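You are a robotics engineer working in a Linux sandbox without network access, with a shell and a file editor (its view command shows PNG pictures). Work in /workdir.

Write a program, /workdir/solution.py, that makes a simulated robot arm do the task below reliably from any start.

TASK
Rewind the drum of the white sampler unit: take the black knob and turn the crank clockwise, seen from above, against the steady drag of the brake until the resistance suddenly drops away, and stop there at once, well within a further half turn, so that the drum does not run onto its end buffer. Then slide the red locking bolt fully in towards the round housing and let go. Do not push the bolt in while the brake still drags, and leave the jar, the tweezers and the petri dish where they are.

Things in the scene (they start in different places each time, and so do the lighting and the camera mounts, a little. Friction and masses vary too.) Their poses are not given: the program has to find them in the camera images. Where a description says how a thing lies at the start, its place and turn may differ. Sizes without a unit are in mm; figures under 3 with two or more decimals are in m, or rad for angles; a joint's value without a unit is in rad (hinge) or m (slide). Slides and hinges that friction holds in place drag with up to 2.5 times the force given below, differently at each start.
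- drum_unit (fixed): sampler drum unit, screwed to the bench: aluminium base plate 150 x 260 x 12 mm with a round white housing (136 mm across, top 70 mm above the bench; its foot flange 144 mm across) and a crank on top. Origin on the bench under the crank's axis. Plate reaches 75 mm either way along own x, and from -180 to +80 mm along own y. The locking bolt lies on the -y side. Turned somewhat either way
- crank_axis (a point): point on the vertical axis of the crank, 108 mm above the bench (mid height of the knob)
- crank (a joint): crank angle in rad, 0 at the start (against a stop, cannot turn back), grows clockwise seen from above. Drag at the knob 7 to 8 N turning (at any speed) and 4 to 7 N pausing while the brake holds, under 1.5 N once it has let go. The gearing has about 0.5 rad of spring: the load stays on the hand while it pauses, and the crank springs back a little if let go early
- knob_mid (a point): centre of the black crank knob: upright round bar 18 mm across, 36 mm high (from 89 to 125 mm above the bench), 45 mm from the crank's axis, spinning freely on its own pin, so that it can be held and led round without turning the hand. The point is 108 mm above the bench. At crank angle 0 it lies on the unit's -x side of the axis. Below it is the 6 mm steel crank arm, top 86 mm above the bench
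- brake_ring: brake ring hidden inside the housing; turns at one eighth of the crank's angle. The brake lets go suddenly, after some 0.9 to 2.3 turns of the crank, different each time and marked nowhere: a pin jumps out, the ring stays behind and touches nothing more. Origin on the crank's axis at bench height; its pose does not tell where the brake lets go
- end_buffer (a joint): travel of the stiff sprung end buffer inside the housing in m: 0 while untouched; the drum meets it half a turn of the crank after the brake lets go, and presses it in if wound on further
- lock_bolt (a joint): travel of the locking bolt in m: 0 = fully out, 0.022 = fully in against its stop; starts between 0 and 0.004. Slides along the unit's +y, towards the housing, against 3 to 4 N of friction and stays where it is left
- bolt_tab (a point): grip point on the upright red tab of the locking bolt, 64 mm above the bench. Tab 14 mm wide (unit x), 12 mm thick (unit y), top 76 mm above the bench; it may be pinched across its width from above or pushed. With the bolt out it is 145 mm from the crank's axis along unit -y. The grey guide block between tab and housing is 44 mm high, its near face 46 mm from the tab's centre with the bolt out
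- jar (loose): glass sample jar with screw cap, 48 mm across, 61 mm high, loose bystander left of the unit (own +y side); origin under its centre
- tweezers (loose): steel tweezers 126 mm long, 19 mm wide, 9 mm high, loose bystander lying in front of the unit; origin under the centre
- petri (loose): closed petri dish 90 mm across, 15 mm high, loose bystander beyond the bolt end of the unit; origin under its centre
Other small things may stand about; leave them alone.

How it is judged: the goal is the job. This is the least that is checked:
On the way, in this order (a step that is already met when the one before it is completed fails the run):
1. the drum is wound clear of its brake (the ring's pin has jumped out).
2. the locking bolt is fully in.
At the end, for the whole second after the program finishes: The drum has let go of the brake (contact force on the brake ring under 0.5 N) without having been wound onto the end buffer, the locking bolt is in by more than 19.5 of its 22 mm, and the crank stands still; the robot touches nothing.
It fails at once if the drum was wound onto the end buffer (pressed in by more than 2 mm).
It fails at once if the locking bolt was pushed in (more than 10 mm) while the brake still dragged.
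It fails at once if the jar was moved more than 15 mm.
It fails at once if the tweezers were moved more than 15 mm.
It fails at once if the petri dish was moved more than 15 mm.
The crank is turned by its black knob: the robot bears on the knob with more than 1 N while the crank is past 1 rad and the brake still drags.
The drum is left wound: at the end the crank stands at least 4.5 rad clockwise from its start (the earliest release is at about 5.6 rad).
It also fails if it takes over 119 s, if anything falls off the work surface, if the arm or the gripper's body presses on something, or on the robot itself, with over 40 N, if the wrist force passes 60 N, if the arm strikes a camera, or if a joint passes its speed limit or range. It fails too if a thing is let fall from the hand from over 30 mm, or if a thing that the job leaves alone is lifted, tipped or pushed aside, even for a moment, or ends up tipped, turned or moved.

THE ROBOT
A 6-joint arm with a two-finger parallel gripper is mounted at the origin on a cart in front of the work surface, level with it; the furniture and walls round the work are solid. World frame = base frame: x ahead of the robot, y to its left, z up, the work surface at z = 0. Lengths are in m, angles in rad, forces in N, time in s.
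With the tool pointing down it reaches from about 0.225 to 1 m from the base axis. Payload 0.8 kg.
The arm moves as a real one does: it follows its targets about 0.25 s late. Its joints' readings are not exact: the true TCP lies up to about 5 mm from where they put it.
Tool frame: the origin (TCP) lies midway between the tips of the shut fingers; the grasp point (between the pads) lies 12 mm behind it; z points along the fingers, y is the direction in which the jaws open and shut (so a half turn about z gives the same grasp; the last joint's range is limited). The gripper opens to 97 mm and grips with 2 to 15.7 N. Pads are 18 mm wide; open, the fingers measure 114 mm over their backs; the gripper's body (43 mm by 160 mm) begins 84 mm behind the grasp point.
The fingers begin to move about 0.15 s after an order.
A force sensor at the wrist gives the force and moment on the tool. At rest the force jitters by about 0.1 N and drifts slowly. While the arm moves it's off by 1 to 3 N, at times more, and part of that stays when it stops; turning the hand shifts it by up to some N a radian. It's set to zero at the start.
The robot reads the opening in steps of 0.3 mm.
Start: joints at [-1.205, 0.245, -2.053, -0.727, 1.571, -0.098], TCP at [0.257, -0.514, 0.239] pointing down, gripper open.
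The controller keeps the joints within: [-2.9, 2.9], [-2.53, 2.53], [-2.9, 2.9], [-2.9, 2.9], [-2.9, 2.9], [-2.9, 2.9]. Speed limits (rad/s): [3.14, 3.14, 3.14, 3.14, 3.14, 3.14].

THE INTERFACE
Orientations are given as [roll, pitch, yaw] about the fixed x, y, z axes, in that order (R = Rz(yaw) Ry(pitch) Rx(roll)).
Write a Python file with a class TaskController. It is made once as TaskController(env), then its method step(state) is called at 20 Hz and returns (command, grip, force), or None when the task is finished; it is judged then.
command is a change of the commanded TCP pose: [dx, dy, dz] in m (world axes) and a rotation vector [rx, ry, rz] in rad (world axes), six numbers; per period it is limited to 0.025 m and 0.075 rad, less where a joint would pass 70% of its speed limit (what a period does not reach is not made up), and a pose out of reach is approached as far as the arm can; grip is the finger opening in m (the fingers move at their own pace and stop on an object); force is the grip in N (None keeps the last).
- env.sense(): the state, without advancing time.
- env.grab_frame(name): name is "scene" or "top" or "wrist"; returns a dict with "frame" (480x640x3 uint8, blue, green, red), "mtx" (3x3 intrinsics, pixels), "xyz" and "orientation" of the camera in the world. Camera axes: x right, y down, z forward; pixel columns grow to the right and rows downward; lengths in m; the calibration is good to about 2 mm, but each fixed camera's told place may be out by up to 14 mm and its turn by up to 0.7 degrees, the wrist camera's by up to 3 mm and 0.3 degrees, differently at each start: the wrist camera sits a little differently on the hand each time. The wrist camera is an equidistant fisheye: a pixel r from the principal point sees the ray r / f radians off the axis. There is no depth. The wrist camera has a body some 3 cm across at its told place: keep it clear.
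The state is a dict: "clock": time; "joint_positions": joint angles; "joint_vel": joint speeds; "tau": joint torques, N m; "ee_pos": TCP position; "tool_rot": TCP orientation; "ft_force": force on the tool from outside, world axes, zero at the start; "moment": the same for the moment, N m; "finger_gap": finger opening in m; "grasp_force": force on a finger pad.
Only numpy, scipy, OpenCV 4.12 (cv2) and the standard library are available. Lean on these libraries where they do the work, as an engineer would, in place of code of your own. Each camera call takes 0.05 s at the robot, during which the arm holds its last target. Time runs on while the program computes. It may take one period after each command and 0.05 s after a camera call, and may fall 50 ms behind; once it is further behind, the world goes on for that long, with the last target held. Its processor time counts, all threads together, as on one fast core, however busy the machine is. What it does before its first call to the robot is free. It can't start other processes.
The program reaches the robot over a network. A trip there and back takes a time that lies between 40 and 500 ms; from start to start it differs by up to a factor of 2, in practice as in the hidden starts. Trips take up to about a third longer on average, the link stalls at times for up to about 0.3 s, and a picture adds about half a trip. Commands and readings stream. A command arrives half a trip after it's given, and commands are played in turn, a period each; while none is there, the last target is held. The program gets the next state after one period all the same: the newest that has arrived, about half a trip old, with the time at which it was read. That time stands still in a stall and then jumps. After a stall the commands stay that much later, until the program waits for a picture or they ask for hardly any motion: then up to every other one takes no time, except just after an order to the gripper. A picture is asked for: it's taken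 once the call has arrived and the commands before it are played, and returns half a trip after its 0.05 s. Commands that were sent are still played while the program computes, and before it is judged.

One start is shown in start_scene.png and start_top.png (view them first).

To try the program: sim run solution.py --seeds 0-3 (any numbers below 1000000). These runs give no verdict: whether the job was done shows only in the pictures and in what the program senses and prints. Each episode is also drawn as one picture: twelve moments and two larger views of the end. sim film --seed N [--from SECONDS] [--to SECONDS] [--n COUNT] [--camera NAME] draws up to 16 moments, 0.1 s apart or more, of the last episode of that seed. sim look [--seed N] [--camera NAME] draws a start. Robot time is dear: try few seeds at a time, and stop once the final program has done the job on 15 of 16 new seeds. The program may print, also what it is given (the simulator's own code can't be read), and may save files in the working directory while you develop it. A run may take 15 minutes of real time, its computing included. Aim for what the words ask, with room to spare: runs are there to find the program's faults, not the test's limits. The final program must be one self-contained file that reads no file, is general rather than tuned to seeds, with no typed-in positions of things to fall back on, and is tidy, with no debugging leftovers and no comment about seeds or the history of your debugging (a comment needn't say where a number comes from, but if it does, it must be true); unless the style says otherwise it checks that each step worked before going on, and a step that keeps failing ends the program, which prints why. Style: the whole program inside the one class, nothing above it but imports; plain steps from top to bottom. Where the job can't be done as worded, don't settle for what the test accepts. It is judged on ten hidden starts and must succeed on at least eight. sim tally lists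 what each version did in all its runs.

View /workdir/start_scene.png

View /workdir/start_top.png

```bash
cd /workdir; ls -la; sim --help; sim run --help; sim look --help; sim film --help; nproc; python3 -V
```

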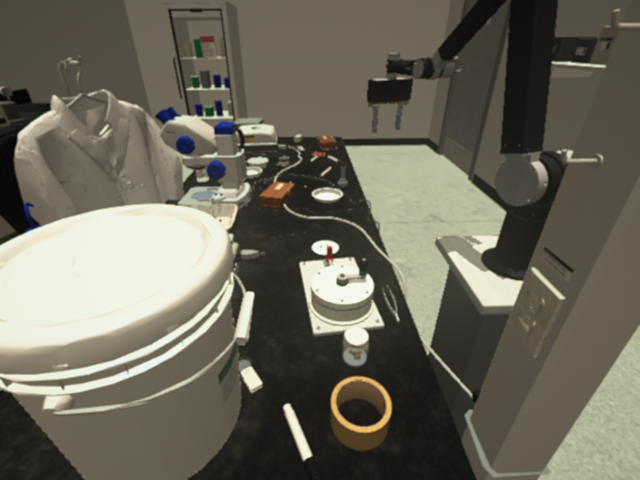

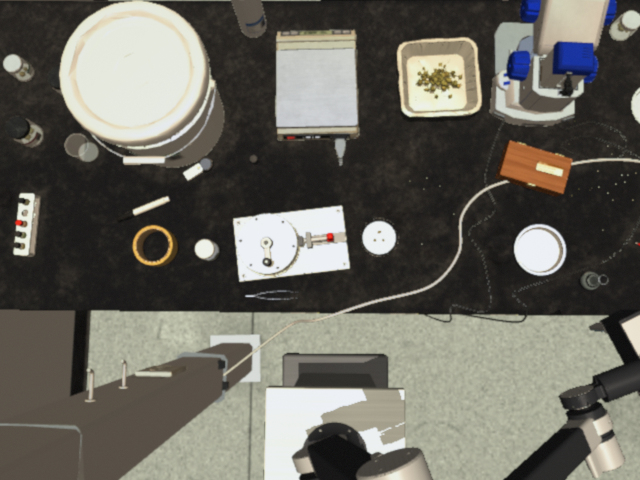

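```text
total 768
drwxr-xr-x  3 agent agent   4096 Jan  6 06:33 .
drwxr-xr-x 23 root  root    4096 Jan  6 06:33 ..
drwxr-xr-x  2 agent agent   4096 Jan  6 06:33 pics
-rw-r--r--  1 agent agent 371713 Jan  1  1970 start_scene.png
-rw-r--r--  1 agent agent 399394 Jan  1  1970 start_top.png
usage: sim [-h] {run,look,film,tally} ...

positional arguments:
  {run,look,film,tally}

options:
  -h, --help            show this help message and exit
usage: sim run [-h] [--seeds SEEDS] [--film] program

positional arguments:
  program

options:
  -h, --help     show this help message and exit
  --seeds SEEDS
  --film
usage: sim look [-h] [--seed SEED] [--camera CAMERA]

options:
  -h, --help       show this help message and exit
  --seed SEED
  --camera CAMERA
usage: sim film [-h] [--seed SEED] [--from START] [--to STOP] [--n N]
                [--camera CAMERA]

options:
  -h, --help       show this help message and exit
  --seed SEED
  --from START
  --to STOP
  --n N
  --camera CAMERA
4
Python 3.13.15
```

```bash
cd /workdir; for s in 1 2 3; do sim look --seed $s --camera top; done; sim look --seed 1 --camera wrist; ls pics
cat > probe.py <<'E'
import numpy as np, cv2, pickle
class TaskController:
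    def __init__(s, env):
        s.env=env
        st=env.sense(); print(st)
        d={}
        for n in ("top","scene","wrist"):
            f=env.grab_frame(n); d[n]=f
            print(n,{k:v for k,v in f.items() if k!="frame"}, env.sense()["clock"])
        d['st']=st
        pickle.dump(d,open("data/start_%d.pkl"%(int(abs(d['top']['xyz'][0])*1e7)%100000),"wb"))
    def step(s,st): return None
E
mkdir -p data; time sim run probe.py --seeds 0; ls data
```

```text
picture: /workdir/pics/look_1.png
picture: /workdir/pics/look_2.png
picture: /workdir/pics/look_3.png
picture: /workdir/pics/look_4.png
look_1.png
look_2.png
look_3.png
look_4.png
seed 0: ran (2.27 s)
  peaks (forces smoothed over 0.04 s; joint_speed as a share of its limit): {'wrist_N': 0.02, 'joint_speed': 0.0}
  printed:
    {'clock': 0.0, 'joint_positions': array([-1.20540755,  0.24578845, -2.05322555, -0.7261541 ,  1.57079986,
           -0.09841893]), 'joint_vel': array([ 0.00055081, -0.00031067, -0.00088112, -0.00182767, -0.00127554,
            0.00036255]), 'tau': array([ 5.54496486e-03, -1.83293078e+01,  8.01456149e+00, -1.50267594e+00,
           -7.58755671e-04,  2.59277788e-03]), 'ee_pos': array([ 0.25702231, -0.51376386,  0.23773342]), 'tool_rot': array([-3.14138637e+00,  2.05323543e-03, -1.10698840e+00]), 'ft_force': array([0., 0., 0.]), 'moment': array([-6.60103402e-05, -9.28786576e-04,  5.61832659e-04]), 'grasp_force': 0.0, 'finger_gap': 0.096685}
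    top {'mtx': array([[599.4812634 ,   0.        , 321.91395744],
           [  0.        , 599.4812634 , 229.10588203],
           [  0.        ,   0.        ,   1.        ]]), 'xyz': array([0.35695987, 0.03483922, 1.39651396]), 'orientation': array([-3.01017299e+00, -1.34735889e-03, -1.57384280e+00])} 0.225
    scene {'mtx': array([[334.1728349 ,   0.        , 314.44905464],
           [  0.        , 334.1728349 , 238.44584599],
           [  0.        ,   0.        ,   1.        ]]), 'xyz': array([0.53142431, 0.73285617, 0.50992432]), 'orientation': array([-2.09179917,  0.01550518,  3.07576417])} 0.5333
    wrist {'mtx': array([[371.64829954,   0.        , 323.08467601],
           [  0.        , 371.64829954, 240.25645916],
           [  0.        ,   0.        ,   1.        ]]), 'xyz': array([ 0.26784052, -0.58716866,  0.3899266 ]), 'orientation': array([ 2.87389791e+00,  3.89989892e-04, -2.67940804e+00])} 0.8833
1 run
start_69598.pkl

real	0m7.496s
user	0m0.040s
sys	0m0.016s
```

View /workdir/pics/look_1.png

View /workdir/pics/look_2.png

View /workdir/pics/look_3.png

View /workdir/pics/look_4.png

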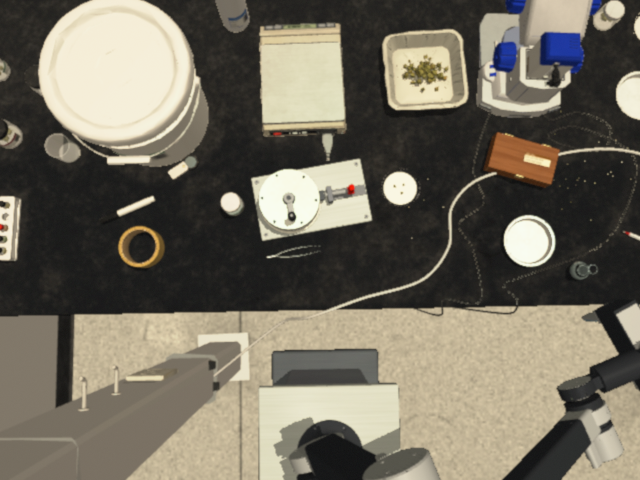

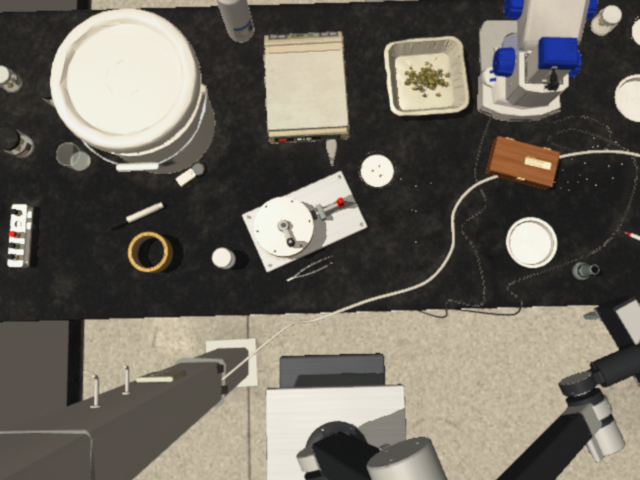

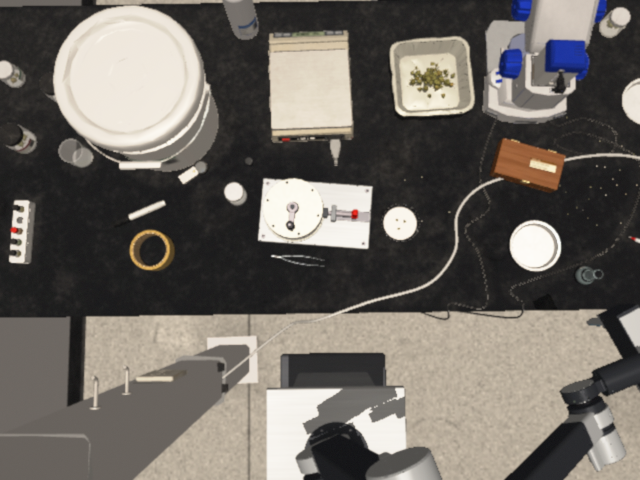

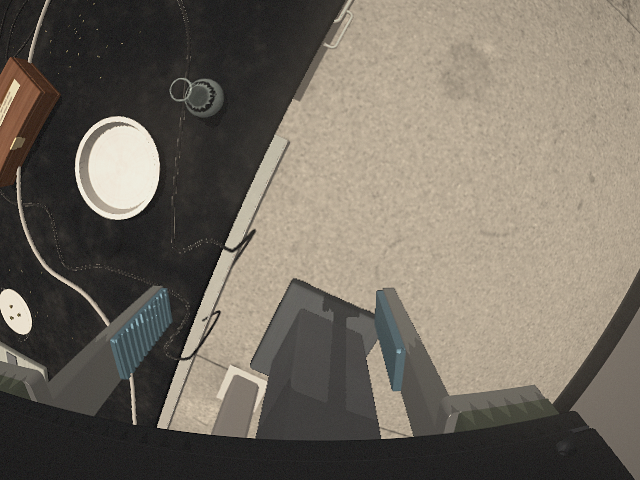

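```bash
cd /workdir; for s in 4 5 6 7 8 9 10 11 12 13 14 15; do sim look --seed $s --camera top >/dev/null; done; ls pics
python3 - <<'E'
import cv2,numpy as np
ims=[cv2.imread(f'pics/look_{i}.png')[110:330,170:450] for i in range(5,17)]
cv2.imwrite('m.png',cv2.resize(np.vstack([np.hstack(ims[i:i+4]) for i in (0,4,8)]),None,fx=1.4,fy=1.4))
E
```

View /workdir/m.png

```text
look_1.png
look_10.png
look_11.png
look_12.png
look_13.png
look_14.png
look_15.png
look_16.png
look_2.png
look_3.png
look_4.png
look_5.png
look_6.png
look_7.png
look_8.png
look_9.png
```

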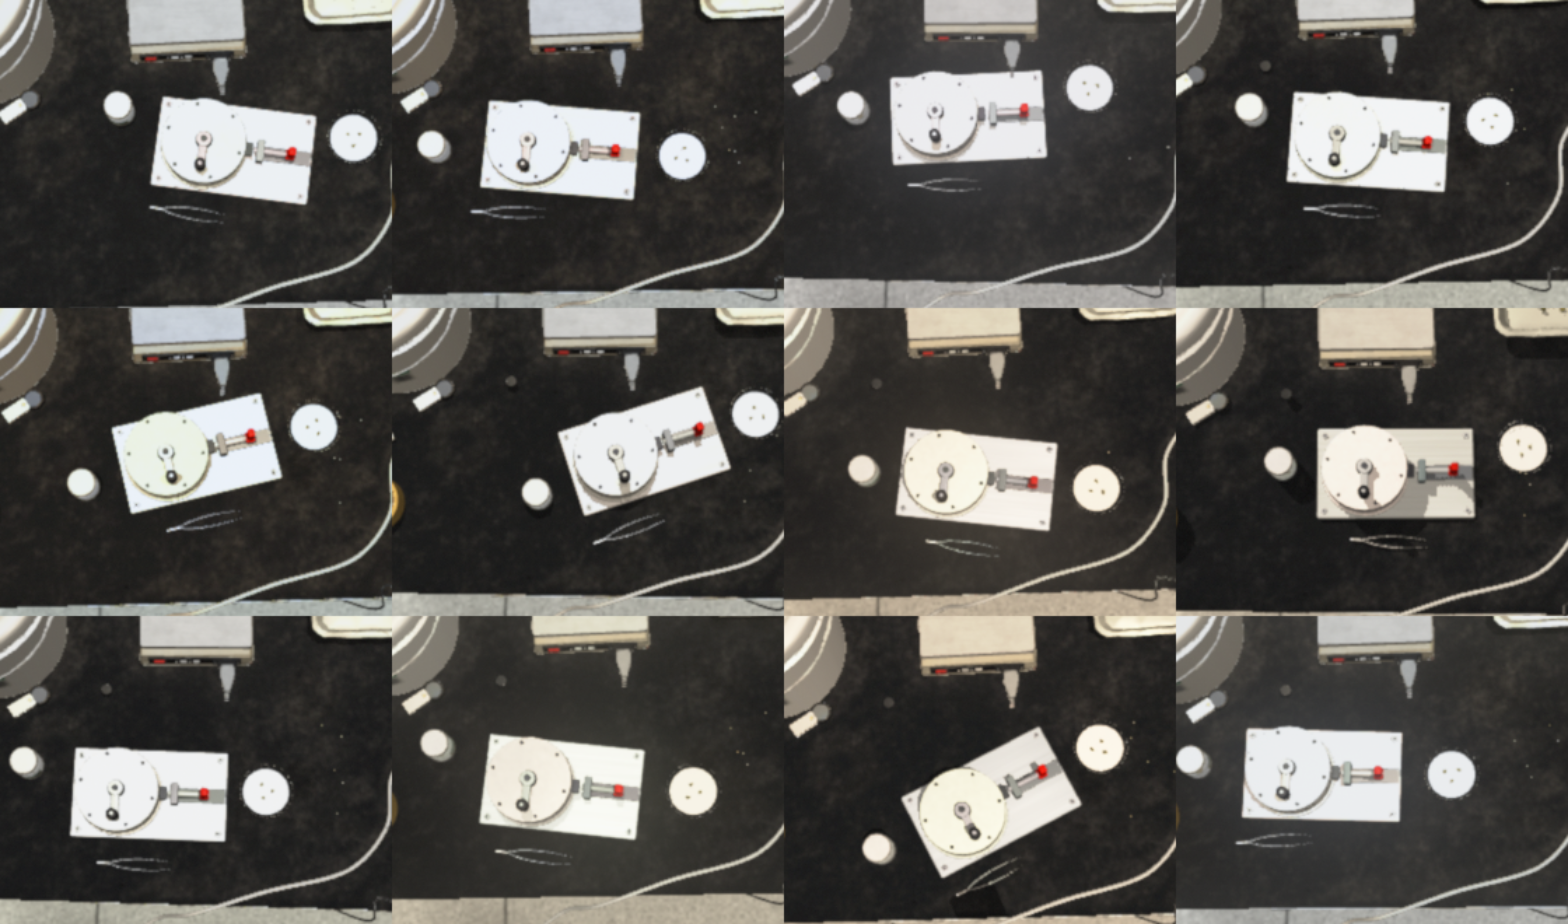

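```bash
cd /workdir; cat > probe.py <<'E'
import numpy as np, cv2, pickle
from scipy.spatial.transform import Rotation as Rot
class TaskController:
    def __init__(s, env):
        s.env=env; s.st=env.sense()
        s.pos=s.st['ee_pos'].copy(); s.rot=Rot.from_euler('xyz',s.st['tool_rot'])
        s.grip=0.097; s.log=[]; s.pics=[]
        s.g=s.run()
    def step(s,st):
        s.st=st; s.log.append((st,s.pos.copy()))
        c=next(s.g,None)
        if c is None:
            pickle.dump((s.log,s.pics),open("data/p_%d.pkl"%(int(abs(s.pics[0]['xyz'][0])*1e7)%100000),"wb")); return None
        return c,s.grip,15
    def send(s,p,r=None):
        r=s.rot if r is None else r
        c=np.r_[p-s.pos,(r*s.rot.inv()).as_rotvec()]; s.pos=np.array(p); s.rot=r
        return c
    def move(s,p,yaw,v=0.25):
        r=Rot.from_euler('xyz',[np.pi,0,yaw]); p0,r0=s.pos,s.rot; rv=(r*r0.inv()).as_rotvec()
        n=int(max(np.linalg.norm(p-p0)/v,np.linalg.norm(rv)/0.8,0.3)*20*1.5)
        for i in range(1,n+1):
            u=i/n;u=u*u*(3-2*u)
            yield s.send(p0+u*(p-p0),Rot.from_rotvec(u*rv)*r0)
        for i in range(25): yield s.send(s.pos)
        print(s.st['clock'],(s.st['ee_pos']-p)*1000,s.st['ft_force'],s.st['joint_positions'])
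    def plan(s,f,z,c,half,res):
        n=int(2*half/res); u=(np.arange(n)-(n-1)/2)*res
        X,Y=np.meshgrid(c[0]+u,c[1]+u,indexing='ij')
        P=(np.dstack([X,Y,X*0+z])-f['xyz'])@Rot.from_euler('xyz',f['orientation']).as_matrix()
        K=f['mtx']; m=(P[...,:2]/P[...,2:]*[K[0,0],K[1,1]]+K[:2,2]).astype('f4')
        return cv2.remap(f['frame'],m,None,cv2.INTER_LINEAR),lambda x,y:np.array([c[0]+u[0]+y*res,c[1]+u[0]+x*res])
    def run(s):
        f=s.env.grab_frame('top'); s.pics.append(f)
        im,w=s.plan(f,0.012,(0.5,0),0.5,0.002)
        m=cv2.threshold(cv2.cvtColor(im,6),0,255,cv2.THRESH_OTSU)[1]
        for c in cv2.findContours(m,0,1)[0]:
            r=cv2.minAreaRect(c); a,b=sorted(r[1])
            if abs(a-75)<8 and abs(b-130)<8: break
        P=np.array([w(*p) for p in cv2.boxPoints(r)]); e=max([P[1]-P[0],P[2]-P[1]],key=np.linalg.norm); e/=np.linalg.norm(e); e*=np.sign(e[1])
        c=P.mean(0)+0.05*e; yaw=np.arctan2(-e[0],e[1]); print(c,yaw)
        ex=np.array([e[1],-e[0]])
        for off,z,dy in [(-0.05*e-0.03*ex,0.2,0),(-0.045*ex,0.15,0),(-0.045*ex,0.15,-np.pi/2),(-0.145*e,0.15,-np.pi/2),(-0.145*e,0.15,np.pi/2),(-0.045*ex,0.15,np.pi/2)]:
            if dy>1 and s.rot.as_euler('xyz')[2]<0: yield from s.move(s.pos,yaw)
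            yield from s.move(np.r_[c+off,z],yaw+dy)
            f=s.env.grab_frame('wrist'); f['st']=s.env.sense(); s.pics.append(f)
        s.grip=0
        yield from s.move(s.pos+[0,0,0.02],yaw+dy)
        f=s.env.grab_frame('wrist'); f['st']=s.env.sense(); s.pics.append(f)
E
sim run probe.py --seeds 0; ls data
python3 - <<'E'
import cv2,numpy as np,pickle,glob
log,p=pickle.load(open(glob.glob('data/p_*')[0],'rb'))
ims=[f['frame'] for f in p[1:7]]
cv2.imwrite('m.png',np.vstack([np.hstack(ims[i:i+3]) for i in (0,3)]))
cv2.imwrite('m2.png',cv2.resize(np.hstack([p[2]['frame'],p[7]['frame']]),None,fx=1.5,fy=1.5))
E
```

View /workdir/m.png

View /workdir/m2.png

```text
seed 0: ran (29.45 s)
  peaks (forces smoothed over 0.04 s; joint_speed as a share of its limit): {'wrist_N': 0.72, 'joint_speed': 0.26}
  printed:
    [0.54400001 0.13900004] -0.0
    5.375 [ 0.18396977 -0.47337673  0.77272543] [-8.31667435 -3.07939968 -0.08888117] [ 0.06212866  0.22011759 -2.22096468 -0.87232458  1.57056353  0.06216838]
    7.45 [ 0.2425468  -0.54984766  0.83906383] [-8.15231638 -2.97576933 -0.08987697] [ 0.16158883  0.32058325 -2.27475613 -1.02666043  1.57006299  0.16167284]
    11.9667 [-0.76496016 -0.43187824  0.15407922] [ 3.24552293 -1.44093944 -0.17612478] [ 0.16261238  0.32068518 -2.27481095 -1.02250479  1.56888992  1.73307492]
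    14.4417 [ 0.17104521 -0.49211088  0.77830573] [ 3.33474609 -1.26732648  0.05851131] [-0.11501163  0.35706457 -2.20978311 -0.9960913   1.56851759  1.45575323]
    18.9083 [ 0.93547161 -0.70875942  1.27216654] [-8.0270625  -3.10829127 -0.05332812] [-0.11614267  0.35708655 -2.20974547 -0.99942018  1.57081789 -0.11587783]
    23.0333 [-0.5205437  -0.62141077  0.24052425] [ -6.55276791 -14.40692186   0.02733787] [-0.1171186   0.35708743 -2.21121138 -0.99610718  1.57292855 -1.68745937]
    25.5667 [ 0.21990785 -0.55221284  0.77394022] [ -6.46264138 -14.72536746  -0.2680162 ] [ 0.16041918  0.32053871 -2.2740384  -1.02431215  1.5729223  -1.41016951]
    27.7417 [ 0.16037867 -0.45018475  0.7438513 ] [ -6.45414732 -14.50414565  -0.2641032 ] [ 0.16063167  0.27607688 -2.25769762 -0.96344163  1.57292617 -1.41014357]
seed 0 drawn, picture: /workdir/pics/film_2_0.png
1 run
p_69598.pkl
start_69598.pkl
```

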